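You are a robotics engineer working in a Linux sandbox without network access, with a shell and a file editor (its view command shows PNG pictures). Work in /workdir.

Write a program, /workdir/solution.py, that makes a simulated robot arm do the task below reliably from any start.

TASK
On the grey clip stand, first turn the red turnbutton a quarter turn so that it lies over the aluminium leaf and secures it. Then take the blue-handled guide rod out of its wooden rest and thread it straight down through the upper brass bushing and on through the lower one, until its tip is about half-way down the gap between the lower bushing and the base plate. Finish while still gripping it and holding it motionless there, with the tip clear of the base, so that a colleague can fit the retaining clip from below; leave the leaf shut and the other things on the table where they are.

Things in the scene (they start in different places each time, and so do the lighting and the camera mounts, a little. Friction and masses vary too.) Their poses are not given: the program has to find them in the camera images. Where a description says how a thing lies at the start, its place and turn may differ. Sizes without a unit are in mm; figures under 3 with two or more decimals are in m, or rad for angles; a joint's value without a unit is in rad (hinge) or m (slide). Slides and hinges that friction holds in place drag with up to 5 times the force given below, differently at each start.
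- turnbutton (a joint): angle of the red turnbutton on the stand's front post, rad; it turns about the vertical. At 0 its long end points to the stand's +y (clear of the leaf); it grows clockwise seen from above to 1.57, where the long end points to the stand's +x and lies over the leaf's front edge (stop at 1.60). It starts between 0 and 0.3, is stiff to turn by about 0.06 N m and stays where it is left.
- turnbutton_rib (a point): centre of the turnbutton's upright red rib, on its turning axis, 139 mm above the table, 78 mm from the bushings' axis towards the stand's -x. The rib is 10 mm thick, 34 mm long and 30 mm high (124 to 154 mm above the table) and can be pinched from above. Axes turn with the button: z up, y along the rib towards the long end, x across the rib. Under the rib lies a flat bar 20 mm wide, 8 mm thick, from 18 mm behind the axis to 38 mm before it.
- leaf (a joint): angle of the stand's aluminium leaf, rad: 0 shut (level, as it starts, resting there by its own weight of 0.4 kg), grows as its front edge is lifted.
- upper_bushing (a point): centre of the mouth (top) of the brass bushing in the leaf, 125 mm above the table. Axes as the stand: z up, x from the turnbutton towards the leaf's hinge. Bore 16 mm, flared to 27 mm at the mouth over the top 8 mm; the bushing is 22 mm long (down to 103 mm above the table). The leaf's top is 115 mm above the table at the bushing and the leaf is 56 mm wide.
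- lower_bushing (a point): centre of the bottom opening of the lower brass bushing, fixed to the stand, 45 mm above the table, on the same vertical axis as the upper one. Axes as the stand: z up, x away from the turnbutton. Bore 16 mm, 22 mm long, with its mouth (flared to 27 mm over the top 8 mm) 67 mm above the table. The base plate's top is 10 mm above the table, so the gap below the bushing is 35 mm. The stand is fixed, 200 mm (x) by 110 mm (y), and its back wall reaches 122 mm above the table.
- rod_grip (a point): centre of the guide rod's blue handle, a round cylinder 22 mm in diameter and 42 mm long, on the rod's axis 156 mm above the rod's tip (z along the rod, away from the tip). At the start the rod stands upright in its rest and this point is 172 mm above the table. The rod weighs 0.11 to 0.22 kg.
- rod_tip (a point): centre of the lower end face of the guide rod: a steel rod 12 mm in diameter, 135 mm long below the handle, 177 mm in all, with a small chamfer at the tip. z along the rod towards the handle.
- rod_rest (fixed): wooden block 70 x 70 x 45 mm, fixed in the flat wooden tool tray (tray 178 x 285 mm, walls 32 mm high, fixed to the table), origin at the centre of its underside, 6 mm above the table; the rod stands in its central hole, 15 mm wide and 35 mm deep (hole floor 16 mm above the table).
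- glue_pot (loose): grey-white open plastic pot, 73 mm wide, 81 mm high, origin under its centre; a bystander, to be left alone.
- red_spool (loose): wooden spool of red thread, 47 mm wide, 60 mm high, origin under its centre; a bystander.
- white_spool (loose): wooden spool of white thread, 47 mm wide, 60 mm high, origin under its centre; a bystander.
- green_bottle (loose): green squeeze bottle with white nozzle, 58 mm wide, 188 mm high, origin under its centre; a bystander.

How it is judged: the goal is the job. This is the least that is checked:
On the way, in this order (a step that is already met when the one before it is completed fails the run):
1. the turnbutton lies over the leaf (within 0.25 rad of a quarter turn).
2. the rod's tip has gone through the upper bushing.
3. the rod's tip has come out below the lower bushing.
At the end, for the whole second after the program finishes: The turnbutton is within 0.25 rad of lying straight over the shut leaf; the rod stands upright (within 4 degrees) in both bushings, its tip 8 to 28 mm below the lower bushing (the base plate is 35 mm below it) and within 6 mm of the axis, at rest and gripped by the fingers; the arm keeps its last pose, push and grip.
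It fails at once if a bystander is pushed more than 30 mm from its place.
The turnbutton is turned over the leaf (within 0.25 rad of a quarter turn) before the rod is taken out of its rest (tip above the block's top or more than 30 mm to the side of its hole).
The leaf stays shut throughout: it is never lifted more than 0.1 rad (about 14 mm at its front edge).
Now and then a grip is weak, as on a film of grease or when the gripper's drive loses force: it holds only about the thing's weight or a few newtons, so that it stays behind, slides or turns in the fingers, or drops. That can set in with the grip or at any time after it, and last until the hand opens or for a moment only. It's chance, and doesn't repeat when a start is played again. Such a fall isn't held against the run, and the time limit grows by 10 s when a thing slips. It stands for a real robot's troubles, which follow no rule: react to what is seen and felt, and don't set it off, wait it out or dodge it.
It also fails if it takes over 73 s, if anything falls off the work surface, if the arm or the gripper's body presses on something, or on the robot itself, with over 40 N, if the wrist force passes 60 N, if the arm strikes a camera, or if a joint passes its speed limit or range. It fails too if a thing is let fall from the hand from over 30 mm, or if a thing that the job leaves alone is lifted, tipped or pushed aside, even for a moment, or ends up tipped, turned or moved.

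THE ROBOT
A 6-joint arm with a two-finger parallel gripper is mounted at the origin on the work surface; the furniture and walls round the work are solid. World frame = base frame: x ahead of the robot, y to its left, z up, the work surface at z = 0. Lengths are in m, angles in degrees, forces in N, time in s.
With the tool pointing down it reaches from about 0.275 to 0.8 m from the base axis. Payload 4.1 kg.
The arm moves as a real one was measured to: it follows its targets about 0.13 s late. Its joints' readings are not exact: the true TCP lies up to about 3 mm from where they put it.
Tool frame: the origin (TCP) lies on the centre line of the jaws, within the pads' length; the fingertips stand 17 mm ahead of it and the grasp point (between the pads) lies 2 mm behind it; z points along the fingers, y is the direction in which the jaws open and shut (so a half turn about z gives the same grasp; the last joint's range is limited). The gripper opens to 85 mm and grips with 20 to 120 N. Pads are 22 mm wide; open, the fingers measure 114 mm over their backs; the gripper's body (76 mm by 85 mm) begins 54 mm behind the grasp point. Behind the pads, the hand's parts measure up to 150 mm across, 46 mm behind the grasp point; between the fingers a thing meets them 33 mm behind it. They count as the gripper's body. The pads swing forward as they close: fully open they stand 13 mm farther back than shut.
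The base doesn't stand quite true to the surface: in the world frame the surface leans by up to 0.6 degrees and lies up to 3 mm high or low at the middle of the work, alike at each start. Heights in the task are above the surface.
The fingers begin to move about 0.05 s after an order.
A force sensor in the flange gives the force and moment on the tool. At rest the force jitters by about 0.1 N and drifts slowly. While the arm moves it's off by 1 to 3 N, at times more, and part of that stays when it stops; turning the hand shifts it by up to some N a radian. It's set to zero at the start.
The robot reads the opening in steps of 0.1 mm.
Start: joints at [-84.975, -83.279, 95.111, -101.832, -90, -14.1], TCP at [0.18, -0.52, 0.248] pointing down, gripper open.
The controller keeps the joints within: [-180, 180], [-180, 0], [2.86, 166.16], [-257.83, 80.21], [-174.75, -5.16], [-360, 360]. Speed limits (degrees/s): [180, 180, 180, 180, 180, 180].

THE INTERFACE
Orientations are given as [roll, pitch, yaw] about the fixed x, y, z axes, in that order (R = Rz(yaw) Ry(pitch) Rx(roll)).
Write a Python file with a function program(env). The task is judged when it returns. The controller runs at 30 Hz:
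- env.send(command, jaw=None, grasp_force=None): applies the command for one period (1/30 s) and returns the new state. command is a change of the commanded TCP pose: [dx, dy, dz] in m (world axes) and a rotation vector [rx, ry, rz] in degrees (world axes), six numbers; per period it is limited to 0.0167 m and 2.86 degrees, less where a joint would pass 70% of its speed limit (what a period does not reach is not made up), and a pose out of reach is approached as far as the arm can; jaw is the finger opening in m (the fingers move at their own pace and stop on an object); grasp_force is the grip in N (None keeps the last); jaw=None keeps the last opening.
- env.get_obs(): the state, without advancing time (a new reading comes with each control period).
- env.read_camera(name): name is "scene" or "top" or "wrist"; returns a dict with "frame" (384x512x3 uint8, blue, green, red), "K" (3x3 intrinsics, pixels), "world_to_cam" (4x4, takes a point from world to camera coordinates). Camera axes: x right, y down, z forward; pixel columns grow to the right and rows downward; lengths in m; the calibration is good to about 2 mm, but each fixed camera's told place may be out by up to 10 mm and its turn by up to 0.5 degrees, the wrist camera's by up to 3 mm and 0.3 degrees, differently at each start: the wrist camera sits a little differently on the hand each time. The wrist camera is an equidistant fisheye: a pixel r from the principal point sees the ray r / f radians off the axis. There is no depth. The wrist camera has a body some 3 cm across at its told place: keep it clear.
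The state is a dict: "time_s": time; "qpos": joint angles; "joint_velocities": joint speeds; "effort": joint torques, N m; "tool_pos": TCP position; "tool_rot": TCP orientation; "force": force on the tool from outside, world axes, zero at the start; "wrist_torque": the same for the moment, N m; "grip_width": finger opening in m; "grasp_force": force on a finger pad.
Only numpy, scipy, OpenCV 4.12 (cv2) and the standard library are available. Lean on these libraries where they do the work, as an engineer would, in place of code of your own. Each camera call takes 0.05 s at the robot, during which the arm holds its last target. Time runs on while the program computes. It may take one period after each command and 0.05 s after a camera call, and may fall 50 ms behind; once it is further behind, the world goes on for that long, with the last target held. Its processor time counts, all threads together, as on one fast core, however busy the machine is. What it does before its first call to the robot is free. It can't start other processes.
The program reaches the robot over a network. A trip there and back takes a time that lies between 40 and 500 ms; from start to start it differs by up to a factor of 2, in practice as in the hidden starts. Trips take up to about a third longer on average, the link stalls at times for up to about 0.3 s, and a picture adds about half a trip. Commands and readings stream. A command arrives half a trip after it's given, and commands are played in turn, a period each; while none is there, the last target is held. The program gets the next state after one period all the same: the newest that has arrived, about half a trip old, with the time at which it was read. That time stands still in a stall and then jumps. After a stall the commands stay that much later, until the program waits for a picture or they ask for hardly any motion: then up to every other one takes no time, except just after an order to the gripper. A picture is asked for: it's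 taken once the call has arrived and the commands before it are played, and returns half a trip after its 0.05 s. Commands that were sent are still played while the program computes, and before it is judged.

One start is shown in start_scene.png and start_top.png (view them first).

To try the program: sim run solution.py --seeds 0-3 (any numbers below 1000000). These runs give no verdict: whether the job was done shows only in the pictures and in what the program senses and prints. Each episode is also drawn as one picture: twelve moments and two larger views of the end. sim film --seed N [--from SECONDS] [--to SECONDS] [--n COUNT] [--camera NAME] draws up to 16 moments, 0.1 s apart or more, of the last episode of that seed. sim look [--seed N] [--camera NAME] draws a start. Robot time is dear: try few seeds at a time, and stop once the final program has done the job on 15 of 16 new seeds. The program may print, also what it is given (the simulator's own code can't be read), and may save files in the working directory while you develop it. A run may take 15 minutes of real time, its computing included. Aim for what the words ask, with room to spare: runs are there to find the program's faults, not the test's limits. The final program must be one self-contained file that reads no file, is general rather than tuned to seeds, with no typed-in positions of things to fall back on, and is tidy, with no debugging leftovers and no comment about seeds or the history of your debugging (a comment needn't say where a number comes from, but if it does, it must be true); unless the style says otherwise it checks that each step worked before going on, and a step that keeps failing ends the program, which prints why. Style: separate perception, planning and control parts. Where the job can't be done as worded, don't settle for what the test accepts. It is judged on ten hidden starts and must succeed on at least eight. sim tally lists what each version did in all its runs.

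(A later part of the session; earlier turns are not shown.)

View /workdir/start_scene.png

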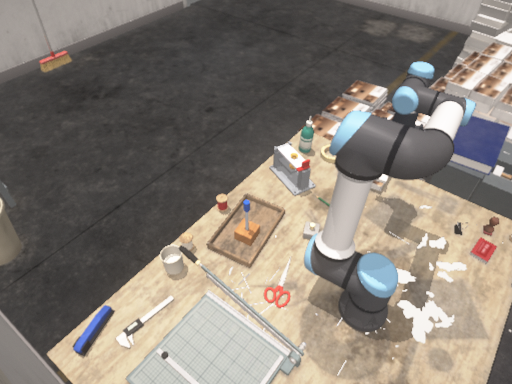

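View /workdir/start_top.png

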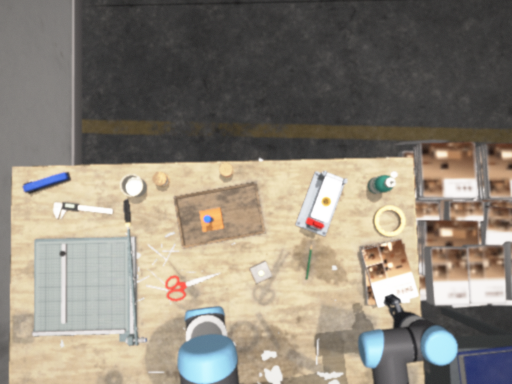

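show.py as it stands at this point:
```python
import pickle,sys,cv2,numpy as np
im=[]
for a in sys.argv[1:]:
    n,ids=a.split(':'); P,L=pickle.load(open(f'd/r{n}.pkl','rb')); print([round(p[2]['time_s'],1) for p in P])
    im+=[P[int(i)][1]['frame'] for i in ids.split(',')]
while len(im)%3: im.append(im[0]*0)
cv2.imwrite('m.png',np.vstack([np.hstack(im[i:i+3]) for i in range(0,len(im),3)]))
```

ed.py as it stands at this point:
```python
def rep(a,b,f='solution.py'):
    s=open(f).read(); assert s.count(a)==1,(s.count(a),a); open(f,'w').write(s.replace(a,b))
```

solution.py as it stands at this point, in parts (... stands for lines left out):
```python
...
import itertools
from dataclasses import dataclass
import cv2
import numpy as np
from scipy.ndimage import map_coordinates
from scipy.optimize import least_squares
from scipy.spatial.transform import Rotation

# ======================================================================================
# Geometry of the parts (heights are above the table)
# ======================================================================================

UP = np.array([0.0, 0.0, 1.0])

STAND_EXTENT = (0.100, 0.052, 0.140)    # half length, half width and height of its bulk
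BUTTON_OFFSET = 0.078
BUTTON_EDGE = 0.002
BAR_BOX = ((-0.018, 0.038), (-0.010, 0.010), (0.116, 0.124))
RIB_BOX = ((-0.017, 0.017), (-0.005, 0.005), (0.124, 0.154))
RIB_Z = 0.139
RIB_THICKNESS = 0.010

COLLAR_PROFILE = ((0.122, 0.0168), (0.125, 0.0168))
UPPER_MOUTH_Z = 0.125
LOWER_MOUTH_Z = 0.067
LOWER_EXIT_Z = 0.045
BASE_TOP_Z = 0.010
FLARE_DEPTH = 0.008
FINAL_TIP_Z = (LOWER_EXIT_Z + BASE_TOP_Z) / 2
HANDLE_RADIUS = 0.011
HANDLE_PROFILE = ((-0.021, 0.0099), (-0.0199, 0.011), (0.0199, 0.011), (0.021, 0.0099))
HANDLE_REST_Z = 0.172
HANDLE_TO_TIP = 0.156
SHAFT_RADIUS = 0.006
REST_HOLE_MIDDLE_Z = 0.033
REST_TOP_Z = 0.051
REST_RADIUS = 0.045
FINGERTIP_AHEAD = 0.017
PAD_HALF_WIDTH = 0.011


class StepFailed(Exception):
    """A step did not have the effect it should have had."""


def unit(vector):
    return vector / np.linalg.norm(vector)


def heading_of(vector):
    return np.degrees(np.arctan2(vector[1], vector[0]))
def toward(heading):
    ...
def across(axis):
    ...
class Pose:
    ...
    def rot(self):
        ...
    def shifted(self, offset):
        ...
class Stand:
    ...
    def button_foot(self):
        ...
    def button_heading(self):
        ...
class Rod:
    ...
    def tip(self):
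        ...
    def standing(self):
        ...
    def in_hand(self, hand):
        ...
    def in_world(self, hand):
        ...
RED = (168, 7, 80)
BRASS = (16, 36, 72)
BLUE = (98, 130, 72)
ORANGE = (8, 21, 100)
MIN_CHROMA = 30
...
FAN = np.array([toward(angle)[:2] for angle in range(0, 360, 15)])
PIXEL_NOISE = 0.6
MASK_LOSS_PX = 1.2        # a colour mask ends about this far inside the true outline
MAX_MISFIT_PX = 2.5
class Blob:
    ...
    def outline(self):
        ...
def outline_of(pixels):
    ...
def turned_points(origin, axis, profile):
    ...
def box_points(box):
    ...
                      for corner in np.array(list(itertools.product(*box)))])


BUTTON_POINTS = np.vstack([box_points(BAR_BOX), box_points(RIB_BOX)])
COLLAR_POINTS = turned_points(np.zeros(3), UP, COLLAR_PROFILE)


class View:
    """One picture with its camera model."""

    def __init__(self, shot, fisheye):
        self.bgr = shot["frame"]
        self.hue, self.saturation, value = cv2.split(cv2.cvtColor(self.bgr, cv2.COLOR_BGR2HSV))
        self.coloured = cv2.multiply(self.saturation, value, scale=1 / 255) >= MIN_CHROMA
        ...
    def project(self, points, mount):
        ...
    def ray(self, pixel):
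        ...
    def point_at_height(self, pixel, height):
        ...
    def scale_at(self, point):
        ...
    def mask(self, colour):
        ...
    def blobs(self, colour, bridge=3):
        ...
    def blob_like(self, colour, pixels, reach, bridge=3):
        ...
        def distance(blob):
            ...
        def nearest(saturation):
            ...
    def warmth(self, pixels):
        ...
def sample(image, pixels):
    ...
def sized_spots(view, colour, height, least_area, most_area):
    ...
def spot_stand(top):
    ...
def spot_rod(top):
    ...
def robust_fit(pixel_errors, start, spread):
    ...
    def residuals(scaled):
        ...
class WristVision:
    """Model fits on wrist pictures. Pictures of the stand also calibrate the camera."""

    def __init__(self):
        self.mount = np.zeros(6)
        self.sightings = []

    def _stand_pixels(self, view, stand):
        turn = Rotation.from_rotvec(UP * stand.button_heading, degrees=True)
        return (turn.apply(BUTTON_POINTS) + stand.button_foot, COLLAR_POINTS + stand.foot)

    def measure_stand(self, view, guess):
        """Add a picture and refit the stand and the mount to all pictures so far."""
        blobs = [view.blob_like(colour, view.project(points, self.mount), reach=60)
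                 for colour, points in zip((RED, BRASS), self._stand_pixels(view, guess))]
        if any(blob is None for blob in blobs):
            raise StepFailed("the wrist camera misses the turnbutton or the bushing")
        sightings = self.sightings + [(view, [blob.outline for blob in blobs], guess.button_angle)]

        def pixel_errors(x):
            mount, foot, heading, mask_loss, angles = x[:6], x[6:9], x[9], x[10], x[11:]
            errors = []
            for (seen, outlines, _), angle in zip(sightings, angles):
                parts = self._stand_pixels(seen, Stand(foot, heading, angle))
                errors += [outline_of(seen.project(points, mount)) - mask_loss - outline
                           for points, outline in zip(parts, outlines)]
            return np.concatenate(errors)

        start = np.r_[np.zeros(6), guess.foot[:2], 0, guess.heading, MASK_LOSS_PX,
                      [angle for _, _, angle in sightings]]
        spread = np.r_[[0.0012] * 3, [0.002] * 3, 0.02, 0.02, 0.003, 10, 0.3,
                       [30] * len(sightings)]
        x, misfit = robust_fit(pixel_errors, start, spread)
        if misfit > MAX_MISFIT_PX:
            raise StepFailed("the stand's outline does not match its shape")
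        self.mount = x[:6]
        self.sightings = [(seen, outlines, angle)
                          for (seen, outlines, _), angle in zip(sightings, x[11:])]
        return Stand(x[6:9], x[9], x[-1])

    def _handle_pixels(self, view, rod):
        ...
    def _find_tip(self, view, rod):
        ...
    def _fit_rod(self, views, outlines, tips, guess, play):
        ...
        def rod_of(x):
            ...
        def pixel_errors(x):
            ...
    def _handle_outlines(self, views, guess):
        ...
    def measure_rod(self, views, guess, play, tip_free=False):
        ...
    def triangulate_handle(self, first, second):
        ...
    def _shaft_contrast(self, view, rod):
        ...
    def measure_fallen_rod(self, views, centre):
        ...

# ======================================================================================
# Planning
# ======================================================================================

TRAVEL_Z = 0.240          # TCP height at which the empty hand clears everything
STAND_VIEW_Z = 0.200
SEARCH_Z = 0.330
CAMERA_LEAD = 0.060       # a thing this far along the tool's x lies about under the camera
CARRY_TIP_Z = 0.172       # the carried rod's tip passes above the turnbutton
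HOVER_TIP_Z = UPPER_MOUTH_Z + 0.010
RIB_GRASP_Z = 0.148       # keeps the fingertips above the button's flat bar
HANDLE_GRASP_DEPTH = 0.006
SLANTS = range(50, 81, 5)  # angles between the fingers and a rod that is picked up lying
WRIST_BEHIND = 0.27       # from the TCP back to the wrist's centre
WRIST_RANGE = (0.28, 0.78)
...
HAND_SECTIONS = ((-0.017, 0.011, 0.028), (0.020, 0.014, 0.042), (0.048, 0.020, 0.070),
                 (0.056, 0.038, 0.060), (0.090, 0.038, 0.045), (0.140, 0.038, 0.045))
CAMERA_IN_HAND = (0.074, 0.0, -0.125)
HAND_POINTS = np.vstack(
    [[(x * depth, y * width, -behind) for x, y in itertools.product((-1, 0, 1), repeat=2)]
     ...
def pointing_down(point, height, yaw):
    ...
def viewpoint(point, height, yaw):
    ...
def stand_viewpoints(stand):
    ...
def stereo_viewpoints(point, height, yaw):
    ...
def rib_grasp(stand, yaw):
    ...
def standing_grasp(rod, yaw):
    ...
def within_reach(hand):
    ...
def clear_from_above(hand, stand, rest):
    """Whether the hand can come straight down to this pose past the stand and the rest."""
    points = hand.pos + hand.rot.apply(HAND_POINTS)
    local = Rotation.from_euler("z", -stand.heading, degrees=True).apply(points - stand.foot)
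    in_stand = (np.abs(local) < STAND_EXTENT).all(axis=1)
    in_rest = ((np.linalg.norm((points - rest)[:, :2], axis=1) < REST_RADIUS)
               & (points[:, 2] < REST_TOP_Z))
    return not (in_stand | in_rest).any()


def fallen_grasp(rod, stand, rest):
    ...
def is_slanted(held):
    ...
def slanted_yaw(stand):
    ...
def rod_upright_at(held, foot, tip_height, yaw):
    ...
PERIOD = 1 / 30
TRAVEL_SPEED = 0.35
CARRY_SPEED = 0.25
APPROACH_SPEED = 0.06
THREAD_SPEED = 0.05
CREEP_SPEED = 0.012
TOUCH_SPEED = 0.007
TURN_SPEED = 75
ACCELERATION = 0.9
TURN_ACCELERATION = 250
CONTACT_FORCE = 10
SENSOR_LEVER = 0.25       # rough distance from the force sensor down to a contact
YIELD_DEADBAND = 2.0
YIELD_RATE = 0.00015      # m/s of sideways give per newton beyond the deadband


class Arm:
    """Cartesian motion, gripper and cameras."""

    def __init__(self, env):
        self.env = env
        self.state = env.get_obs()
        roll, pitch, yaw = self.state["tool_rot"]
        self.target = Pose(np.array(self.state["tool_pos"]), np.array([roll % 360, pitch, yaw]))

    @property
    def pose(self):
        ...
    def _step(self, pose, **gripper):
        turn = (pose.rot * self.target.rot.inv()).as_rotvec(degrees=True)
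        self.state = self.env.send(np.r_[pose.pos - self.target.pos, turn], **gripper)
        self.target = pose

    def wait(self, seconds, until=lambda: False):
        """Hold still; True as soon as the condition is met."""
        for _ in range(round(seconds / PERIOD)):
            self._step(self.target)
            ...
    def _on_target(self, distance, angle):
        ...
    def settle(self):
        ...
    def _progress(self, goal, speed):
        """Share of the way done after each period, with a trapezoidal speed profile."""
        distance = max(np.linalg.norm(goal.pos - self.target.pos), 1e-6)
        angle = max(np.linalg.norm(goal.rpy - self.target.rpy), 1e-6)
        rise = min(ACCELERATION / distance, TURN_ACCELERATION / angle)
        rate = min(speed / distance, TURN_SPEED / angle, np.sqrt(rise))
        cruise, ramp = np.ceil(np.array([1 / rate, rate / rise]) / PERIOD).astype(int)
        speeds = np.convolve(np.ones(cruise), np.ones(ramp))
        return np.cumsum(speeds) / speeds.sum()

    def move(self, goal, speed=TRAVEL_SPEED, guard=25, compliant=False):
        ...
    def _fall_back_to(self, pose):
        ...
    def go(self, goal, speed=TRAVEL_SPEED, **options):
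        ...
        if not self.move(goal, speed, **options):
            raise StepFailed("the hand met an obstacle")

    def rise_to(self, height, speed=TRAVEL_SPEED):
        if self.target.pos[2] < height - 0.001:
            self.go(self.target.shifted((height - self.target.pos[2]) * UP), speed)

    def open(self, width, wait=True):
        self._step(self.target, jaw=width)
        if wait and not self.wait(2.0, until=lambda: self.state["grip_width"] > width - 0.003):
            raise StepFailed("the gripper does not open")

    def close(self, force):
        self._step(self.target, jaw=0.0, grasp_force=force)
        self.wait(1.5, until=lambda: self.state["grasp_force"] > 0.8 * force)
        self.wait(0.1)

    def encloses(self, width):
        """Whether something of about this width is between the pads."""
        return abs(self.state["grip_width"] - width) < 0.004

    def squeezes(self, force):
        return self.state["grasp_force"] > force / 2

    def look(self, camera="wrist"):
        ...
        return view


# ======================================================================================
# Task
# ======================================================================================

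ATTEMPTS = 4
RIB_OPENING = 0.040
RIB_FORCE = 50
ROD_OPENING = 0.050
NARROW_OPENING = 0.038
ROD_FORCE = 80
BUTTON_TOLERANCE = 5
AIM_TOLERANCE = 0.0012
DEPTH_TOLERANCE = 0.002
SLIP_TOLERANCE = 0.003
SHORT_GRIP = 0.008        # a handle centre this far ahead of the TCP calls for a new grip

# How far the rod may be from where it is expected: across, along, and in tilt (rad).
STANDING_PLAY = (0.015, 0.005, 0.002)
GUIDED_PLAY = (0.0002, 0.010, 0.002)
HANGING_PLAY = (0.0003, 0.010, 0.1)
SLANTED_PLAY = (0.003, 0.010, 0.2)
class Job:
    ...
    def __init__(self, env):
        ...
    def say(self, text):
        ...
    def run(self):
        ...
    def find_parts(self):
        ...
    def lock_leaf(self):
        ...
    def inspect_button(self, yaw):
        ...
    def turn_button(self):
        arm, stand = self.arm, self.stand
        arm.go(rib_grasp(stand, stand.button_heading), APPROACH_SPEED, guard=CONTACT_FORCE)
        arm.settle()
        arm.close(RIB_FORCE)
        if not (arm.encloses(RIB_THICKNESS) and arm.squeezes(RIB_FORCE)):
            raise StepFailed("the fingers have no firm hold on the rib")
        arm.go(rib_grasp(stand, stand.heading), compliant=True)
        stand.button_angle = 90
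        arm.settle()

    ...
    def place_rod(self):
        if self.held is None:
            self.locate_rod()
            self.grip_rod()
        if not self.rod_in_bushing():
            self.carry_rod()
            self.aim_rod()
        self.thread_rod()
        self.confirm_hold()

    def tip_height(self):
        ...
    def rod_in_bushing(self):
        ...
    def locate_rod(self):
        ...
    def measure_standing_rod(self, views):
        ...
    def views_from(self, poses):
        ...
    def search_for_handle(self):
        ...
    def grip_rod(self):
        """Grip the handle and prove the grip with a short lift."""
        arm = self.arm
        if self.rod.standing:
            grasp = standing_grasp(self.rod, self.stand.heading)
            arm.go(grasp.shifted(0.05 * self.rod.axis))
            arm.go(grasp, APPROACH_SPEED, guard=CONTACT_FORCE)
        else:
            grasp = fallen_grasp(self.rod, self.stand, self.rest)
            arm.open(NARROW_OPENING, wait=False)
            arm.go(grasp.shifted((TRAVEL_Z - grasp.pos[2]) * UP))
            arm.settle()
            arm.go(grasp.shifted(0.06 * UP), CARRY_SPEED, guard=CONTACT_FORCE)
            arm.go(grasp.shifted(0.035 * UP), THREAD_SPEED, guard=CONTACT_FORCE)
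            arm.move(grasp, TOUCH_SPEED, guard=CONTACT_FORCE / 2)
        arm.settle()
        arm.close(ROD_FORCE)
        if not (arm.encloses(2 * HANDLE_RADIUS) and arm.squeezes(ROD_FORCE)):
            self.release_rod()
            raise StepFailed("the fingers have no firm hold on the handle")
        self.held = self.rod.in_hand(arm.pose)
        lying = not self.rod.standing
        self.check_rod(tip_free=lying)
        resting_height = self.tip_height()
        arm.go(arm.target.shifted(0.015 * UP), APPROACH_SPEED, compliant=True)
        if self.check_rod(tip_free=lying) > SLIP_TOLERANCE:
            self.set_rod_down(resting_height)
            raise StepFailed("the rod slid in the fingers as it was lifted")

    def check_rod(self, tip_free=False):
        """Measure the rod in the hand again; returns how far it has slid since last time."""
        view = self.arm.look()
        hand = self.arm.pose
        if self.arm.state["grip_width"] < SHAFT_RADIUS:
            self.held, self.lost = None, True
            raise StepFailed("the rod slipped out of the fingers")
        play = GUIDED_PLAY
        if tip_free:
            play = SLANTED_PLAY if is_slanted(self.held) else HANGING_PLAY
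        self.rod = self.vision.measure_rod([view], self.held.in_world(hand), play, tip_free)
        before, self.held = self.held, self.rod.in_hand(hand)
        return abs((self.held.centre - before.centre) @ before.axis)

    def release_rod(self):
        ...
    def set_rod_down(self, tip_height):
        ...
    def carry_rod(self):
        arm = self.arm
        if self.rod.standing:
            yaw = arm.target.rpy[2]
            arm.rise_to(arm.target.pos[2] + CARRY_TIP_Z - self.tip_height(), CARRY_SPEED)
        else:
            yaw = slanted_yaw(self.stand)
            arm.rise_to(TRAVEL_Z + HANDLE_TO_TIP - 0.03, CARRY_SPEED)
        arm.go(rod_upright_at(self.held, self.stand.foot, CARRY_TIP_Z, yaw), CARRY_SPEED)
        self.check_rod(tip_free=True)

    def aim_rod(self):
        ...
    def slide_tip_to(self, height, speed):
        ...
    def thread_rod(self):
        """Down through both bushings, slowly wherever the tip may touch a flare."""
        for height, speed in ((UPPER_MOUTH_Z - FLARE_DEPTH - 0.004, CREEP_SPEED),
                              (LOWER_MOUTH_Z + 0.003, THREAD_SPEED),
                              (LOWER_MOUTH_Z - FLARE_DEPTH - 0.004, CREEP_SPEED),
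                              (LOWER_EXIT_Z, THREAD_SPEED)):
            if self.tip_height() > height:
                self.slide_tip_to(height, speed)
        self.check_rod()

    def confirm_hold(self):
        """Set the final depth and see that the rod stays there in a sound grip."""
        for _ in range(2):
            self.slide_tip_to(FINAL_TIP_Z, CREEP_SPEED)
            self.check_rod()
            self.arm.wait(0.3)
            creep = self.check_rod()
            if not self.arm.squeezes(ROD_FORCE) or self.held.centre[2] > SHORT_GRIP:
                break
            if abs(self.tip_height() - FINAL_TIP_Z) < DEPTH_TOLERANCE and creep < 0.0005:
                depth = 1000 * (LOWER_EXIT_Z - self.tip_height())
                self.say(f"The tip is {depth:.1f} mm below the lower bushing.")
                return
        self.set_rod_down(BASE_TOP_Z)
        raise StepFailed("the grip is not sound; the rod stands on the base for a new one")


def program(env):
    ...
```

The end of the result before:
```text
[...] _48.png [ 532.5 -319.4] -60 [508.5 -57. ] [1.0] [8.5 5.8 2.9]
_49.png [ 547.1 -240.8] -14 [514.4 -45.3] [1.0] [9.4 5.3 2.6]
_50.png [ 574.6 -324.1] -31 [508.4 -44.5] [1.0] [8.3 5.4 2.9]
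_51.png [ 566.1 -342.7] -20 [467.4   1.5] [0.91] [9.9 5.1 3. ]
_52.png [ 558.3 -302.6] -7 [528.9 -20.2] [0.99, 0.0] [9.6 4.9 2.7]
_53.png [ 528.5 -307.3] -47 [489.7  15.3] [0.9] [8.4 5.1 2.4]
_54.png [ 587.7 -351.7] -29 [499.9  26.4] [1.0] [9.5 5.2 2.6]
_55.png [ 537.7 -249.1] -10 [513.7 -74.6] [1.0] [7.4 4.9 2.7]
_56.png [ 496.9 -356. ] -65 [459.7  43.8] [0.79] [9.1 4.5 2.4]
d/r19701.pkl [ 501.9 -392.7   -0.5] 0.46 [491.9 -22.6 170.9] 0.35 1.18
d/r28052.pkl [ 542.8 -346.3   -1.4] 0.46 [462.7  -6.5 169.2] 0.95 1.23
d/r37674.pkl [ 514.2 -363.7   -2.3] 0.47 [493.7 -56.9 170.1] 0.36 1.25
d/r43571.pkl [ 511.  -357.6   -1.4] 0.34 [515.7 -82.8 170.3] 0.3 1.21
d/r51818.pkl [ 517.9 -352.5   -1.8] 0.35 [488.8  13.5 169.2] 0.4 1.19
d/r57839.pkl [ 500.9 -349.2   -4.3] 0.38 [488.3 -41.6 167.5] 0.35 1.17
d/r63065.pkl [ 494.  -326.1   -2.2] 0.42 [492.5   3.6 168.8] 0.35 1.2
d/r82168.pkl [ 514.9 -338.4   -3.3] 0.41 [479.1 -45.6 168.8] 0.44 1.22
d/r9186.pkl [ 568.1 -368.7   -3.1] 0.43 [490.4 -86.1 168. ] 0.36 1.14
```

```bash
cd /workdir; (cat solution.py dbg.py inj.py; echo "TRIG=lambda j:j.tip_height()>.12") > dev.py; sim run dev.py --seeds 9 | grep -v " stand \["
(cat solution.py dbg.py inj.py; echo "TRIG=lambda j:j.arm.target.pos[1]<-.13") > dev.py; sim run dev.py --seeds 10-11 | grep -v " stand \["
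```

```text
seed 9: ran (39.27 s)
  peaks (forces smoothed over 0.04 s; joint_speed as a share of its limit): {'wrist_N': 3.7, 'joint_speed': 0.43}
  printed:
    [  9.8 s] The turnbutton lies over the leaf, at 90 degrees.
      13.0 rod [463.12  -6.51 169.97] ax[ 0.1   0.06 57.3 ] 0 (0.54, 1.24) 0.14
      15.0 held [ 0.07 -0.07 -5.99] tip[  0.1   -0.01 150.01] z15 0 F[-0.7  1.9  3. ] T[-0.05  0.15] g78 (0.42, 1.12) 0.01
      15.8 held [ 0.19 -0.11 -6.09] tip[  0.3   -0.05 149.91] z30 0 F[ 0.2  2.4 -2.2] T[-0.03 -0.02] g78 (0.46, 1.15) 0.02
    INJECT 16.3833 [ 0.46 -0.01  0.27]
    [ 18.9 s] threading the rod: the rod slipped out of the fingers
      23.9 rod [453.7   -3.73 169.3 ] ax[-3.89  1.15 57.16] 0 (0.46, 1.21) 0.19
      26.0 held [-0.04 -0.01 -6.16] tip[ -0.1    0.02 149.84] z15 0 F[-1.3  1.8  2.2] T[0.03 0.2 ] g78 (0.47, 1.18) 0.01
      26.7 held [ 0.03 -0.01 -6.21] tip[ -0.03   0.05 149.79] z30 0 F[-1.1  2.3 -2.3] T[0.02 0.13] g78 (0.5, 1.17) 0.03
      29.7 held [ 0.21 -0.04 -6.4 ] tip[ -0.51   0.24 149.6 ] z172 [0.   1.14] F[-1.1  2.5 -1.7] T[-0.03 -0.02] g78 (0.44, 1.17) 0.03
      30.6 held [ 0.52 -0.04 -6.85] tip[ -0.78   0.11 149.14] z135 [-0.05  2.68] F[-0.5  1.9 -1.7] T[-0.02 -0.  ] g78 (0.42, 1.13) 0.03
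      35.4 held [ 0.54 -0.03 -7.11] tip[ -0.76   0.1  148.88] z45 [-0.05  2.68] F[-1.1  1.7 -1.7] T[-0.03 -0.  ] g78 (0.46, 1.21) 0.02
      37.3 held [ 0.53 -0.03 -7.11] tip[ -0.79   0.08 148.88] z27 [-0.05  2.68] F[-0.4  2.  -1.3] T[-0.02 -0.  ] g78 (0.46, 1.22) 0.02
      37.8 held [ 0.53 -0.02 -7.04] tip[ -0.8    0.06 148.95] z27 [-0.05  2.68] F[-0.5  2.3 -1.2] T[-0.02 -0.01] g78 (0.46, 1.21) 0.01
    [ 37.9 s] The tip is 17.6 mm below the lower bushing.
    [ 37.9 s] Done: holding the rod for the clip.
    d/r28052.pkl
seed 9 drawn, picture: /workdir/pics/film_15_9.png
1 run
seed 10: ran (34.62 s, 0.28 s of it while the program computed)
  peaks (forces smoothed over 0.04 s; joint_speed as a share of its limit): {'wrist_N': 5.48, 'joint_speed': 0.45}
  printed:
    [ 10.0 s] The turnbutton lies over the leaf, at 90 degrees.
      12.8 rod [490.5  -86.12 168.05] ax[ 0.05 -0.04 57.3 ] 0 (0.38, 1.16) 0.08
      15.0 held [ 0.01  0.06 -5.98] tip[ -0.06   0.08 150.02] z15 0 F[-0.1 -1.   1.1] T[ 0.11 -0.07] g70 (0.58, 1.12) 0.01
      15.7 held [ 0.11  0.06 -6.14] tip[  0.06   0.02 149.86] z30 0 F[-0.5 -0.9 -2.2] T[ 0.02 -0.05] g47 (0.34, 1.13) 0.02
    INJECT 16.9833 [ 0.5  -0.13  0.32]
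    [ 18.6 s] threading the rod: the rod slipped out of the fingers
      23.6 rod [ 565.66 -288.52   21.35] ax[ 20.9  -53.34  -1.14] [-4.4 11.8] (0.96, 1.12) 0.27
    [ 23.7 s] threading the rod: the fallen rod lies where the hand cannot get at it
      28.4 rod [ 565.75 -288.65   22.56] ax[ 20.55 -53.48  -0.94] [-3.17 11.83] (1.0, 1.11) 0.26
    [ 28.5 s] threading the rod: the fallen rod lies where the hand cannot get at it
      33.1 rod [ 565.71 -288.63   22.41] ax[ 20.76 -53.4   -0.84] [-4.   11.88] (0.94, 1.1) 0.25
    [ 33.2 s] threading the rod: the fallen rod lies where the hand cannot get at it
    [ 33.2 s] Giving up: threading the rod failed 4 times.
    d/r9186.pkl
seed 11: ran (66.3 s, 0.12 s of it while the program computed)
  peaks (forces smoothed over 0.04 s; joint_speed as a share of its limit): {'wrist_N': 6.85, 'joint_speed': 0.7}
  printed:
    [  9.8 s] The turnbutton lies over the leaf, at 90 degrees.
      12.8 rod [490.89  -4.69 168.65] ax[ 0.    0.01 57.3 ] 0 (0.3, 1.17) 0.08
      14.9 held [ 0.01 -0.04 -5.81] tip[ -0.05  -0.11 150.19] z15 0 F[ 0.4 -0.4  3.7] T[ 0.11 -0.03] g78 (0.52, 1.15) 0.01
      15.8 held [ 0.09 -0.09 -5.93] tip[  0.04  -0.29 150.07] z31 0 F[ 0.7 -0.8 -1.3] T[-0.01 -0.  ] g78 (0.47, 1.14) 0.02
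    INJECT 17.4083 [ 0.49 -0.14  0.32]
    [ 18.9 s] threading the rod: the rod slipped out of the fingers
      24.1 rod [ 664.57 -204.15   10.86] ax[ 55.6  -13.07   4.53] [-9.06 -4.33] (0.45, 0.97) 0.25
      35.0 held [ 1.65  0.04 11.66] tip[148.26  -0.22  64.96] z0 None F[-0.5  2.3  3.3] T[-0.06 -0.14] g79 (0.13, 1.2) 0.02
      35.7 held [ 1.46  0.01 11.95] tip[148.07  -0.48  65.24] z15 None F[ 0.1  2.2 -1.4] T[-0.16 -0.62] g78 (0.19, 1.2) 0.03
      40.5 held [ 1.17  0.05 12.71] tip[147.83  -0.57  65.89] z172 None F[ 0.9  5.2 -4.6] T[ 1.97 -0.  ] g78 (0.2, 1.2) 0.06
      42.2 held [ 1.16  0.06 12.74] tip[147.86  -0.65  65.81] z135 None F[ 1.5  4.6 -4.2] T[1.97 0.01] g78 (0.2, 1.2) 0.06
      47.9 held [ 1.19  0.07 12.77] tip[147.88  -0.68  65.84] z45 None F[ 0.3  2.1 -3.3] T[1.13 0.2 ] g78 (0.22, 1.21) 0.05
      50.7 held [ 1.19  0.08 12.79] tip[147.88  -0.7   65.86] z27 None F[-0.6  1.9 -4. ] T[1.11 0.19] g78 (0.21, 1.21) 0.05
      52.3 held [ 1.17  0.08 12.8 ] tip[147.86  -0.72  65.87] z28 None F[-0.6  2.  -3.9] T[1.12 0.2 ] g78 (0.21, 1.21) 0.06
    [ 54.8 s] threading the rod: the grip is not sound; the rod stands on the base for a new one
      60.7 rod [ 491.21 -342.07  163.16] ax[-0.35  0.97 57.29] None (0.45, 1.32) 0.23
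      62.7 held [-0.18  0.07 -5.74] tip[ -0.37   0.15 150.26] z10 None F[0.5 0.4 2.4] T[ 0.16 -0.15] g78 (0.42, 1.23) 0.01
      63.5 held [-0.22  0.07 -5.61] tip[ -0.48   0.17 150.39] z25 None F[ 0.3  0.3 -2.3] T[0.01 0.  ] g78 (0.45, 1.19) 0.02
      63.6 held [-0.26  0.04 -5.64] tip[ -0.61   0.13 150.36] z25 None F[ 0.3  0.3 -1.6] T[ 0.01 -0.  ] g78 (0.44, 1.21) 0.01
      64.3 held [-0.32  0.07 -5.51] tip[ -0.75   0.22 150.49] z27 None F[ 0.6 -0.3 -1.9] T[0.01 0.  ] g78 (0.43, 1.22) 0.01
      64.8 held [-0.34  0.04 -5.54] tip[ -0.85   0.17 150.46] z27 None F[ 0.2 -0.  -2. ] T[ 0.02 -0.  ] g78 (0.44, 1.19) 0.01
    [ 64.9 s] The tip is 17.6 mm below the lower bushing.
    [ 64.9 s] Done: holding the rod for the clip.
    d/r9599.pkl
seed 10 drawn, picture: /workdir/pics/film_17_10.png
seed 11 drawn, picture: /workdir/pics/film_17_11.png
2 run
```

```bash
cd /workdir; python3 -c "
import pickle,numpy as np
for n,a,b in (('9186',14.4,17.2),('37674',14.2,16)):
  P,L=pickle.load(open(f'd/r{n}.pkl','rb'))
  print([(round(o['time_s'],2),round(o['grip_width']*1e3,1),round(o['grasp_force'])) for o in L[::2] if a<o['time_s']<b])
P,L=pickle.load(open('d/r9599.pkl','rb'))
for o in L[::20]:
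  if 24<o['time_s']<60: print(round(o['time_s'],1),(o['tool_pos']*1e3).round(1),o['tool_rot'].round(1),o['qpos'].round(),abs(o['joint_velocities']).max().round(1),o['force'].round(0))
"; python3 show.py 9186:-1 9599:13,15,17,20,22
```

View /workdir/m.png

```text
[(14.43, 50.0, 0), (14.49, 50.0, 0), (14.55, 50.0, 0), (14.62, 49.4, 0), (14.69, 39.2, 0), (14.76, 29.3, 0), (14.82, 20.9, 47), (14.89, 20.3, 78), (14.95, 20.3, 78), (15.16, 20.7, 52), (15.22, 20.7, 47), (15.29, 20.7, 47), (15.36, 20.7, 47), (15.43, 20.7, 47), (15.49, 20.7, 47), (15.56, 20.7, 47), (15.62, 20.7, 47), (15.69, 20.7, 47), (15.88, 20.7, 47), (15.95, 20.7, 47), (16.02, 20.7, 47), (16.08, 20.7, 47), (16.14, 20.7, 47), (16.22, 20.7, 47), (16.28, 20.7, 47), (16.34, 20.7, 47), (16.38, 20.7, 47), (16.48, 20.7, 47), (16.55, 20.7, 47), (16.62, 20.7, 47), (16.68, 20.7, 47), (16.75, 20.7, 47), (16.81, 20.7, 47), (16.88, 20.7, 47), (16.94, 20.7, 47), (17.02, 20.7, 47), (17.08, 20.7, 47), (17.15, 25.5, 0)]
[(14.23, 50.0, 0), (14.3, 50.0, 0), (14.37, 50.0, 0), (14.43, 50.0, 0), (14.5, 48.5, 0), (14.57, 39.2, 0), (14.63, 29.3, 0), (14.7, 20.3, 80), (14.77, 20.1, 78), (14.83, 20.1, 78), (15.05, 21.8, 4), (15.12, 21.8, 4), (15.18, 21.6, 2), (15.25, 21.6, 2), (15.32, 21.6, 3), (15.38, 21.6, 4), (15.45, 21.6, 4), (15.52, 21.6, 4), (15.72, 21.6, 4), (15.79, 21.6, 4), (15.86, 21.6, 4), (15.93, 24.0, 0), (15.99, 33.6, 0)]
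24.8 [ 673.4 -127.9  240. ] [-180.    -0.5  -50.3] [-22. -65.  72. -98. -90.  28.] 60.2 [ 1. -0.  2.]
25.4 [ 672.3 -145.1  240.1] [-180.    -3.9   -1.9] [ -24.  -66.   76. -103.  -89.  -22.] 78.2 [-1.  1.  0.]
26.1 [ 671.1 -162.7  240. ] [-180.    -7.2   47.5] [ -27.  -66.   74. -101.  -83.  -75.] 78.9 [2. 2. 0.]
26.8 [ 670.1 -180.3  240. ] [-180.   -10.6   97. ] [ -29.  -60.   65.  -88.  -81. -127.] 74.9 [1. 3. 0.]
27.4 [ 668.9 -197.9  239.9] [-180.   -14.   146.4] [ -28.  -53.   51.  -74.  -89. -175.] 67.7 [ 1.  3. -0.]
28.1 [ 668.5 -205.1  240. ] [-180.   -15.5  166.8] [ -27.  -51.   48.  -72.  -94. -193.] 0.4 [-0.  3.  1.]
28.8 [ 668.7 -205.2  130.2] [-180.   -15.5  166.8] [ -27.  -49.   62.  -87.  -94. -193.] 29.8 [-1.  1.  1.]
29.4 [ 668.5 -205.1   66. ] [180.  -15.5 166.8] [ -27.  -47.   67.  -95.  -94. -193.] 5.5 [1. 3. 1.]
30.1 [ 668.4 -205.1   52.5] [-180.   -15.5  166.8] [ -27.  -46.   68.  -96.  -94. -193.] 0.7 [-0.  2.  1.]
30.8 [ 668.4 -205.1   47.8] [180.  -15.5 166.8] [ -27.  -46.   68.  -97.  -94. -193.] 0.6 [-0.  3.  1.]
31.4 [ 668.4 -205.1   43.2] [-180.   -15.5  166.8] [ -27.  -46.   68.  -98.  -94. -193.] 0.7 [-0.  2.  1.]
32.1 [ 668.4 -205.1   38.5] [-180.   -15.5  166.8] [ -27.  -45.   68.  -98.  -94. -193.] 0.9 [0. 2. 1.]
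32.8 [ 668.4 -205.1   33.8] [180.  -15.5 166.8] [ -27.  -45.   69.  -99.  -94. -193.] 0.9 [0. 2. 1.]
33.5 [ 668.4 -205.1   29.2] [180.  -15.5 166.8] [ -27.  -45.   69.  -99.  -94. -193.] 0.8 [-0.  2.  1.]
34.1 [ 668.4 -205.    24.6] [180.  -15.5 166.8] [ -27.  -45.   69. -100.  -94. -193.] 0.8 [-0.  1.  1.]
34.8 [ 668.4 -205.    20.5] [180.  -15.5 166.8] [ -27.  -44.   69. -100.  -94. -193.] 0.1 [-0.  3.  0.]
35.6 [ 668.5 -205.1   33.3] [-180.   -15.5  166.8] [ -27.  -45.   69.  -99.  -94. -193.] 3.2 [-1.  3. -2.]
36.4 [ 668.5 -205.1   91.4] [180.  -15.5 166.8] [ -27.  -48.   65.  -92.  -94. -193.] 28.9 [ 1.  3. -3.]
37.1 [ 668.8 -205.2  256.6] [180.  -15.5 166.8] [ -27.  -51.   45.  -69.  -94. -193.] 44.3 [-0.  1. -3.]
37.7 [ 666.6 -207.7  364.4] [180.  -14.  165.4] [ -27.  -45.   20.  -51.  -93. -192.] 88.4 [ 1.  2. -1.]
38.4 [ 597.2 -257.6  351.4] [-179.9   19.3  135.7] [ -34.  -80.   84. -112.  -94. -170.] 86.1 [ 1.  5. -0.]
39.1 [ 520.5 -313.4  335.7] [-179.8   56.4  102.7] [ -28.  -84.  111. -162. -129. -148.] 72.9 [ 0.  3. -4.]
39.7 [ 491.9 -332.5  330.2] [179.9  69.9  90.5] [ -26.  -76.  113. -178. -147. -146.] 0.1 [ 1.  5. -4.]
40.4 [ 491.9 -332.5  330.3] [179.9  69.9  90.5] [ -26.  -76.  113. -178. -147. -146.] 0.2 [ 1.  5. -5.]
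41.2 [ 491.8 -331.8  294.8] [179.8  69.9  90.6] [ -26.  -73.  115. -183. -147. -146.] 4.4 [ 1.  5. -6.]
41.9 [ 491.8 -331.7  293.3] [179.7  69.9  90.5] [ -26.  -73.  115. -184. -147. -146.] 0.2 [ 1.  5. -5.]
42.7 [ 491.8 -331.7  291.8] [179.7  69.9  90.5] [ -26.  -72.  115. -184. -147. -146.] 1.7 [ 1.  5. -4.]
43.3 [ 491.8 -331.7  283.9] [179.7  69.9  90.5] [ -26.  -72.  116. -185. -147. -146.] 1.8 [ 1.  5. -4.]
44.0 [ 491.6 -331.8  276.3] [179.7  69.9  90.4] [ -26.  -71.  116. -186. -147. -146.] 2.0 [ 0.  3. -4.]
44.7 [ 491.6 -332.   259.4] [179.7  69.9  90.4] [ -26.  -69.  117. -189. -147. -146.] 7.3 [ 1.  2. -4.]
45.3 [ 491.6 -332.   232.2] [179.7  69.9  90.4] [ -26.  -66.  118. -193. -147. -146.] 6.6 [-0.  2. -4.]
46.0 [ 491.6 -332.   221.6] [179.7  69.9  90.4] [ -26.  -65.  118. -195. -147. -146.] 1.8 [ 0.  2. -4.]
46.7 [ 491.6 -332.   213.7] [179.7  69.9  90.4] [ -26.  -64.  118. -196. -147. -146.] 3.0 [ 1.  2. -3.]
47.3 [ 491.6 -332.   203.4] [179.7  69.9  90.4] [ -26.  -62.  118. -197. -147. -146.] 0.1 [ 0.  2. -3.]
48.1 [ 491.6 -332.   203.4] [179.7  69.9  90.4] [ -26.  -62.  118. -197. -147. -146.] 0.7 [ 0.  2. -4.]
48.8 [ 491.6 -332.   196. ] [179.7  69.9  90.4] [ -26.  -61.  119. -198. -147. -146.] 1.8 [-1.  2. -4.]
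49.5 [ 491.6 -332.   188.1] [179.7  69.9  90.4] [ -26.  -60.  119. -200. -147. -146.] 1.8 [ 0.  3. -3.]
50.1 [ 491.6 -332.   186. ] [179.7  69.9  90.4] [ -26.  -60.  119. -200. -147. -146.] 0.1 [-0.  2. -4.]
51.0 [ 491.6 -332.   186. ] [179.7  69.9  90.4] [ -26.  -60.  119. -200. -147. -146.] 0.2 [-1.  2. -4.]
51.6 [ 491.6 -332.   186. ] [179.7  69.9  90.4] [ -26.  -60.  119. -200. -147. -146.] 0.2 [-0.  2. -4.]
52.3 [ 491.6 -332.   186. ] [179.7  69.9  90.4] [ -26.  -60.  119. -200. -147. -146.] 0.1 [-1.  2. -4.]
53.1 [ 491.6 -332.   171.7] [179.7  69.9  90.4] [ -26.  -58.  119. -202. -147. -146.] 1.2 [ 1.  2. -4.]
53.6 [ 491.5 -332.1  169.3] [179.5  70.   90.2] [ -26.  -58.  119. -202. -147. -146.] 0.3 [-1.  2.  3.]
54.4 [ 491.5 -332.1  169.3] [179.5  70.   90.1] [ -26.  -58.  119. -202. -147. -146.] 0.1 [-1.  2.  3.]
55.1 [ 491.7 -331.8  172. ] [179.8  69.9  90.5] [ -26.  -58.  119. -202. -147. -146.] 9.8 [ 1.  5. -4.]
55.7 [ 491.2 -331.1  239.2] [179.6  68.1  86.7] [ -26.  -68.  116. -182. -149. -138.] 99.8 [ 3.  6. -3.]
56.4 [ 486.5 -323.3  238.3] [176.5  51.8  50.3] [ -27.  -70.   92. -102. -141.  -74.] 89.5 [ 3.  2. -2.]
57.1 [ 475.7 -311.   238.8] [174.   31.1   4. ] [ -36.  -66.   75.  -78. -114.  -37.] 47.2 [ 4. -0.  1.]
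57.8 [ 466.3 -298.9  239.1] [172.3   9.7 -42.1] [-43. -76.  86. -91. -98.  -1.] 59.8 [2. 0. 1.]
58.4 [ 463.8 -295.7  239.1] [172.1   4.1 -53.9] [-43. -79.  90. -96. -97.  11.] 0.1 [ 1. -0. -0.]
59.1 [ 463.8 -295.7  239.1] [172.1   4.1 -53.9] [-43. -79.  90. -96. -97.  11.] 0.2 [ 2. -0.  0.]
59.8 [ 460.1 -292.8  240.1] [179.9   0.  -58.2] [ -47.  -84.   97. -103.  -90.   12.] 0.9 [ 0. -1.  1.]
[0.1, 2.3, 4.2, 5.3, 10.0, 12.1, 13.0, 15.1, 15.8, 18.6, 20.3, 21.4, 22.6, 23.7, 25.0, 26.1, 27.4, 28.5, 30.0, 31.0, 32.1, 33.2]
[0.1, 2.0, 4.2, 5.2, 9.8, 12.0, 13.0, 15.0, 15.9, 18.9, 20.8, 21.9, 23.1, 24.3, 35.2, 35.9, 40.6, 42.4, 48.0, 50.8, 52.5, 59.9, 60.8, 62.9, 63.6, 63.9, 64.5, 64.9]
```

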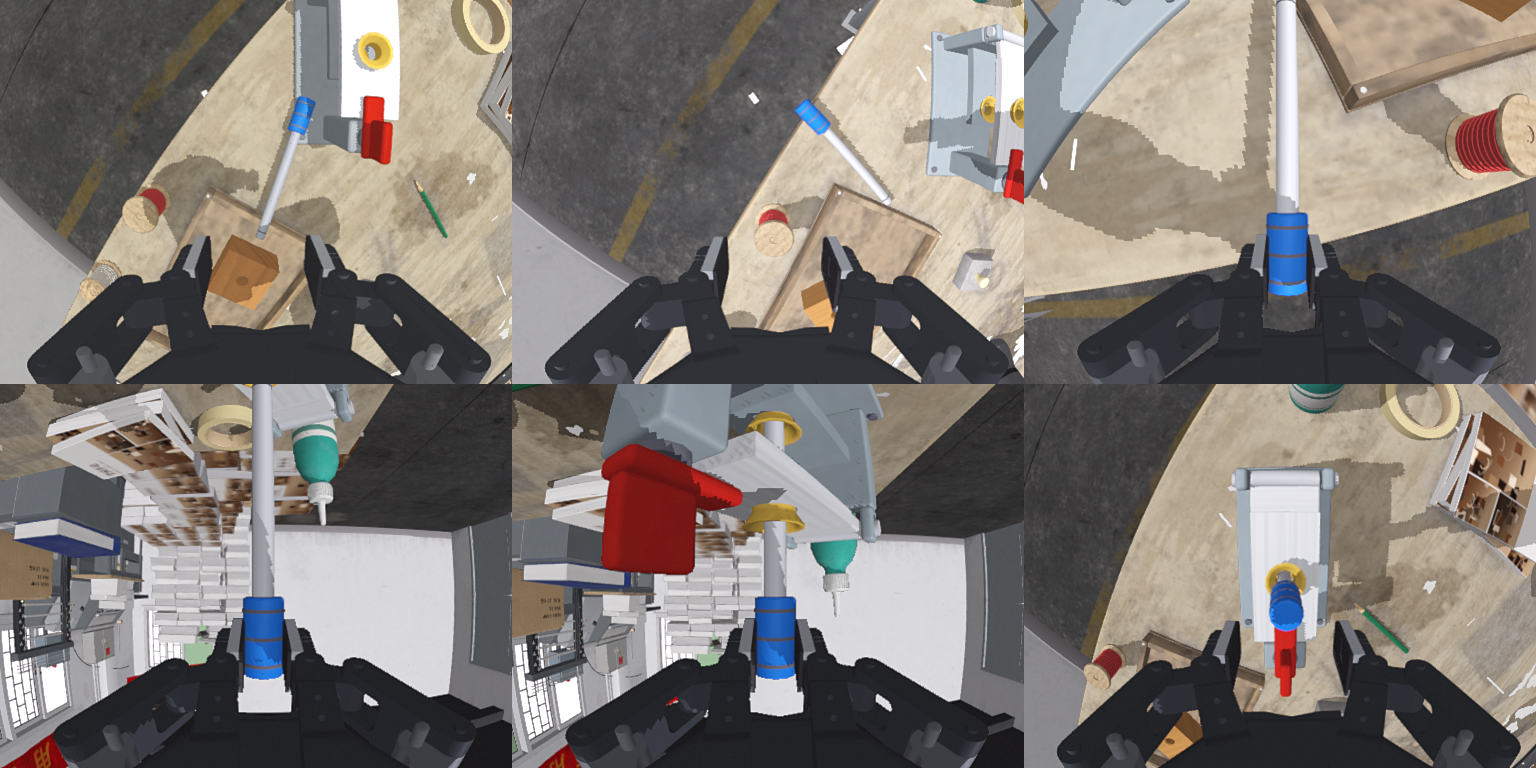

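```bash
cd /workdir; python3 - <<'E'
from ed import rep
rep('''def unit(vector):''','''class GripLost(StepFailed):
    """What the fingers held has left them."""


def unit(vector):''')
rep('STAND_EXTENT = (0.100, 0.052, 0.140)    # half length, half width and height of its bulk\n','STAND_BOX = ((-0.100, 0.100), (-0.052, 0.034), (0.0, 0.140))    # its tall parts, roughly\n')
rep('''    in_stand = (np.abs(local) < STAND_EXTENT).all(axis=1)
''','''    low, high = np.transpose(STAND_BOX)
    in_stand = ((low < local) & (local < high)).all(axis=1)
''')
rep('''    def _stand_pixels(self, view, stand):
        turn = Rotation.from_rotvec(UP * stand.button_heading, degrees=True)
        return (turn.apply(BUTTON_POINTS) + stand.button_foot, COLLAR_POINTS + stand.foot)
''','''    def _rough_button_angle(self, view, outline, stand):
        """The angle at which the button's shape, wherever it lies, best suits the outline."""
        def mismatch(angle):
            points, _ = stand_points(Stand(stand.foot, stand.heading, angle))
            errors = outline_of(view.project(points, self.mount)) - MASK_LOSS_PX - outline
            return np.linalg.lstsq(FAN, errors, rcond=None)[1][0]

        return min(range(0, 91, 10), key=mismatch)
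''')
rep('self._stand_pixels(view, guess)','stand_points(guess)')
rep('self._stand_pixels(seen, Stand(','stand_points(Stand(')
rep('''class View:''','''def stand_points(stand):
    """World points of the turnbutton and of the upper bushing's collar."""
    turn = Rotation.from_rotvec(UP * stand.button_heading, degrees=True)
    return turn.apply(BUTTON_POINTS) + stand.button_foot, COLLAR_POINTS + stand.foot


class View:''')
rep('''        sightings = self.sightings + [(view, [blob.outline for blob in blobs], guess.button_angle)]
''','''        rough_angle = self._rough_button_angle(view, blobs[0].outline, guess)
        sightings = self.sightings + [(view, [blob.outline for blob in blobs], rough_angle)]
''')
rep('        stand.button_angle = 90\n','')
rep('RIB_OPENING = 0.040','RIB_OPENING = 0.046')
rep('TURN_SPEED = 75\n','TURN_SPEED = 75\nSLANTED_TURN_SPEED = 45   # a leaning hand makes the wrist joints turn faster than itself\n')
rep('''        rate = min(speed / distance, TURN_SPEED / angle, np.sqrt(rise))
''','''        leaning = max(abs(goal.rpy[1]), abs(self.target.rpy[1])) > 45
        turn_speed = SLANTED_TURN_SPEED if leaning else TURN_SPEED
        rate = min(speed / distance, turn_speed / angle, np.sqrt(rise))
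''')
rep('''np.array([roll % 360, pitch, yaw]))
''','''np.array([roll % 360, pitch, yaw]))
        self.held_width = 0.0
''')
rep('''        self.target = pose

''','''        self.target = pose
        if self.state["grip_width"] < self.held_width - WIDTH_TOLERANCE:
            self.held_width = 0.0
            raise GripLost("it slipped out of the fingers")

''')
rep('CONTACT_FORCE = 10\n','CONTACT_FORCE = 10\nWIDTH_TOLERANCE = 0.004\n')
rep('- width) < 0.004','- width) < WIDTH_TOLERANCE')
rep('''wait=True):
''','''wait=True):
        self.held_width = 0.0
''')
rep('''        self.wait(1.5, until=lambda: self.state["grasp_force"] > 0.8 * force)
        self.wait(0.1)
''','''        self.wait(1.5, until=lambda: self.squeezes(force))
        self.wait(0.1)
        self.held_width = self.state["grip_width"]
''')
rep('''        return self.state["grasp_force"] > force / 2''','''        """Whether the pads press with most of this force."""
        return self.state["grasp_force"] > 0.8 * force''')
rep('''        if self.held is None:
            self.locate_rod()
            self.grip_rod()
        if not self.rod_in_bushing():
            self.carry_rod()
            self.aim_rod()
        self.thread_rod()
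        self.confirm_hold()
''','''        """Take the job up from wherever the rod is now."""
        try:
            if self.held is None:
                self.locate_rod()
                self.grip_rod()
            if not self.rod_in_bushing():
                self.carry_rod()
                self.aim_rod()
            self.thread_rod()
            self.confirm_hold()
        except GripLost:
            self.held, self.lost = None, True
            raise
''')
rep('''        if self.arm.state["grip_width"] < SHAFT_RADIUS:
            self.held, self.lost = None, True
            raise StepFailed("the rod slipped out of the fingers")
''','')
rep('''> SLIP_TOLERANCE:
            self.set_rod_down(resting_height)
            raise StepFailed("the rod slid in the fingers as it was lifted")''','''> SLIP_TOLERANCE or not arm.squeezes(ROD_FORCE):
            self.set_rod_down(resting_height)
            raise StepFailed("the grip proved weak as the rod was lifted")''')
rep('arm.rise_to(TRAVEL_Z + HANDLE_TO_TIP - 0.03, CARRY_SPEED)','arm.rise_to(UPEND_Z, CARRY_SPEED)')
rep('SEARCH_Z = 0.330\n','SEARCH_Z = 0.330\nUPEND_Z = 0.300           # TCP height from which a lying rod is swung upright\n')
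rep('''                              (LOWER_MOUTH_Z - FLARE_DEPTH - 0.004, CREEP_SPEED),
                              (LOWER_EXIT_Z, THREAD_SPEED)):''','''                              (LOWER_MOUTH_Z - FLARE_DEPTH - 0.004, CREEP_SPEED)):''')
rep('''            if not self.arm.squeezes(ROD_FORCE) or self.held.centre[2] > SHORT_GRIP:''','''            if not self.arm.squeezes(HOLD_FORCE) or -self.held.centre @ self.held.axis > SHORT_GRIP:''')
rep('ROD_FORCE = 80\n','ROD_FORCE = 80\nHOLD_FORCE = 40           # enough to go on holding the rod at the end\n')
rep('ATTEMPTS = 4','ATTEMPTS = 5')
E
t(){ (cat solution.py dbg.py inj.py; echo "$2") > dev.py; sim run dev.py --seeds $1 | grep -v " stand \["; }
t 12 "TRIG=lambda j:j.rod_in_bushing() and j.tip_height()<.09"
t 13 "TRIG=lambda j:j.arm.target.pos[1]<-.13;JAW=.023;DUR=4"
t 14 "
def _inject(s,k):
    j=_J
    if _S['n']==0 and .005<j.arm.held_width<.012 and j.arm.target.rpy[2]<j.stand.heading+55: _S['n']=1; return dict(jaw=.045)
    return k"
```

```text
seed 12: ran (33.87 s)
  peaks (forces smoothed over 0.04 s; joint_speed as a share of its limit): {'wrist_N': 5.88, 'joint_speed': 0.45}
  printed:
    [ 10.1 s] The turnbutton lies over the leaf, at 90 degrees.
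      13.3 rod [465.81 -18.75 170.68] ax[-0.06 -0.   57.3 ] 0 (0.39, 1.12) 0.12
      15.3 held [ 0.    0.21 -5.95] tip[ -0.06   0.29 150.05] z15 0 F[-0.9 -0.5  3.3] T[0.09 0.07] g78 (0.32, 1.15) 0.01
      16.0 held [ 0.04  0.24 -5.87] tip[ -0.03   0.36 150.13] z30 0 F[-1.3 -0.3 -2.2] T[ 0.02 -0.07] g78 (0.37, 1.17) 0.02
      18.9 held [ 0.24  0.15 -6.23] tip[ -0.65  -0.18 149.76] z172 [0.94 0.56] F[-0.5 -0.1 -1.8] T[ 0.   -0.06] g75 (0.46, 1.14) 0.03
      19.8 held [ 0.41  0.16 -6.59] tip[ -0.91  -0.25 149.41] z135 [0.25 0.61] F[-0.3 -0.1 -1.1] T[ 0.02 -0.03] g75 (0.34, 1.15) 0.03
    INJECT 22.3167 [ 0.51 -0.35  0.24]
    [ 23.2 s] threading the rod: it slipped out of the fingers
      28.3 rod [ 510.74 -352.59  165.1 ] ax[ 0.29  0.03 57.3 ] [0.25 0.61] (0.4, 1.15) 0.20
      30.3 held [ 0.16  0.18 -6.01] tip[  0.19   0.14 149.99] z10 [0.25 0.61] F[-1.   0.5  2. ] T[ 0.09 -0.04] g78 (0.45, 1.08) 0.01
      31.1 held [ 0.34  0.16 -6.15] tip[  0.44   0.08 149.85] z25 [0.25 0.61] F[-0.6 -0.2 -2.7] T[-0.01 -0.01] g78 (0.42, 1.11) 0.02
      31.2 held [ 0.46  0.17 -6.4 ] tip[  0.6    0.06 149.6 ] z25 [0.25 0.61] F[-0.6 -0.  -2.4] T[-0.   -0.01] g78 (0.39, 1.13) 0.01
      31.9 held [ 0.56  0.17 -6.49] tip[  0.73   0.03 149.51] z28 [0.25 0.61] F[-0.6 -0.3 -1.3] T[ 0.02 -0.07] g78 (0.39, 1.14) 0.02
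      32.4 held [ 0.65  0.14 -6.64] tip[  0.84  -0.04 149.36] z28 [0.25 0.61] F[-0.4 -0.4 -1.4] T[ 0.03 -0.06] g78 (0.39, 1.16) 0.01
    [ 32.5 s] The tip is 17.3 mm below the lower bushing.
    [ 32.5 s] Done: holding the rod for the clip.
    d/r14171.pkl
seed 12 drawn, picture: /workdir/pics/film_18_12.png
1 run
seed 13: ran (47.98 s, 0.12 s of it while the program computed)
  peaks (forces smoothed over 0.04 s; joint_speed as a share of its limit): {'wrist_N': 5.1, 'joint_speed': 0.45}
  printed:
    [  9.9 s] The turnbutton lies over the leaf, at 90 degrees.
      12.8 rod [478.57 -63.54 170.  ] ax[ 0.01  0.01 57.3 ] 0 (0.35, 1.17) 0.12
      15.0 held [-0.07 -0.03 -6.37] tip[ -0.14   0.03 149.63] z15 0 F[ 0.5 -0.2  2.9] T[0.07 0.1 ] g78 (0.48, 1.19) 0.01
      15.7 held [-0.02 -0.04 -6.4 ] tip[ -0.07   0.1  149.6 ] z30 0 F[ 1.1 -1.1 -2.2] T[-0.02 -0.01] g78 (0.47, 1.18) 0.02
    INJECT 17.075 [ 0.49 -0.14  0.32]
    [ 17.4 s] threading the rod: it slipped out of the fingers
      22.3 rod [ 632.25 -237.1    11.71] ax[ 51.81 -24.1    4.26] [-0.25  0.5 ] (0.35, 1.0) 0.27
      33.1 held [-0.18 -0.12 10.97] tip[141.32  -0.43  76.64] z1 None F[6.  0.9 2.2] T[-0.12 -0.33] g79 (0.26, 1.2) 0.02
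      33.8 held [-0.3  -0.12 11.22] tip[141.42   0.62  76.42] z16 [2.   6.36] F[ 6.5  1.  -1. ] T[-0.32 -0.78] g79 (0.3, 1.19) 0.03
      38.2 held [-0.56 -0.17 11.46] tip[141.17   0.48  76.63] z172 None F[ 5.4  2.9 -2.9] T[1.76 0.13] g79 (0.22, 1.21) 0.04
      39.0 held [-0.61 -0.19 11.43] tip[141.3    0.35  76.21] z135 [0.   0.25] F[ 5.2  2.2 -1.8] T[1.77 0.14] g79 (0.22, 1.2) 0.03
      43.4 held [-0.58 -0.16 11.44] tip[141.33   0.4   76.23] z55 [0.   0.25] F[ 5.4  2.3 -2. ] T[1.58 0.14] g79 (0.24, 1.2) 0.02
      46.0 held [-0.55 -0.13 11.44] tip[141.36   0.46  76.23] z27 [0.   0.25] F[ 5.7  2.  -1.5] T[1.61 0.14] g79 (0.25, 1.19) 0.02
      46.5 held [-0.47 -0.12 11.46] tip[141.44   0.51  76.25] z27 [0.   0.25] F[ 5.7  2.6 -1.2] T[1.61 0.15] g79 (0.24, 1.19) 0.01
    [ 46.6 s] The tip is 17.6 mm below the lower bushing.
    [ 46.6 s] Done: holding the rod for the clip.
    d/r42243.pkl
seed 13 drawn, picture: /workdir/pics/film_19_13.png
1 run
seed 14: ran (38.44 s)
  peaks (forces smoothed over 0.04 s; joint_speed as a share of its limit): {'wrist_N': 4.72, 'joint_speed': 0.43}
  printed:
    [  9.2 s] locking the leaf: the turnbutton stopped at 31 degrees
    [ 15.2 s] The turnbutton lies over the leaf, at 90 degrees.
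      18.4 rod [478.38   1.62 169.57] ax[ 0.05  0.04 57.3 ] 0 (0.38, 1.12) 0.13
    [ 21.0 s] threading the rod: the fingers have no firm hold on the handle
      23.4 rod [478.48   1.79 169.81] ax[ 0.04  0.07 57.3 ] 0 (0.39, 1.12) 0.10
      25.3 held [ 0.03  0.22 -6.11] tip[  0.01   0.18 149.89] z16 0 F[-0.3  0.4  3.1] T[-0.09  0.15] g78 (0.38, 1.13) 0.01
      26.0 held [ 0.12  0.26 -6.03] tip[  0.12   0.23 149.97] z30 0 F[ 0.7  0.4 -2.8] T[-0.02  0.  ] g78 (0.38, 1.15) 0.02
      28.9 held [ 0.2   0.18 -6.13] tip[ -0.22   0.03 149.87] z172 [ 0.5 -0.5] F[ 0.5  0.9 -2.4] T[-0.02  0.  ] g78 (0.32, 1.18) 0.03
      29.8 held [ 0.29  0.17 -6.4 ] tip[ -0.01   0.   149.6 ] z135 [ 1.12 -0.19] F[-0.1  0.1 -2. ] T[ 0.01 -0.01] g78 (0.35, 1.18) 0.03
      34.1 held [ 0.29  0.16 -3.39] tip[ -0.02  -0.04 152.61] z52 [ 1.12 -0.19] F[ 0.1  0.2 -1.5] T[ 0. -0.] g78 (0.35, 1.2) 0.01
      36.5 held [ 0.35  0.15 -3.51] tip[  0.05  -0.05 152.49] z28 [ 1.12 -0.19] F[ 0.4  0.1 -2.9] T[-0.01  0.  ] g78 (0.34, 1.18) 0.02
      37.0 held [ 0.4   0.14 -3.52] tip[  0.12  -0.07 152.48] z28 [ 1.12 -0.19] F[ 0.6  0.3 -2.8] T[-0.01  0.01] g78 (0.33, 1.18) 0.01
    [ 37.1 s] The tip is 17.4 mm below the lower bushing.
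    [ 37.1 s] Done: holding the rod for the clip.
    d/r75020.pkl
seed 14 drawn, picture: /workdir/pics/film_20_14.png
1 run
```

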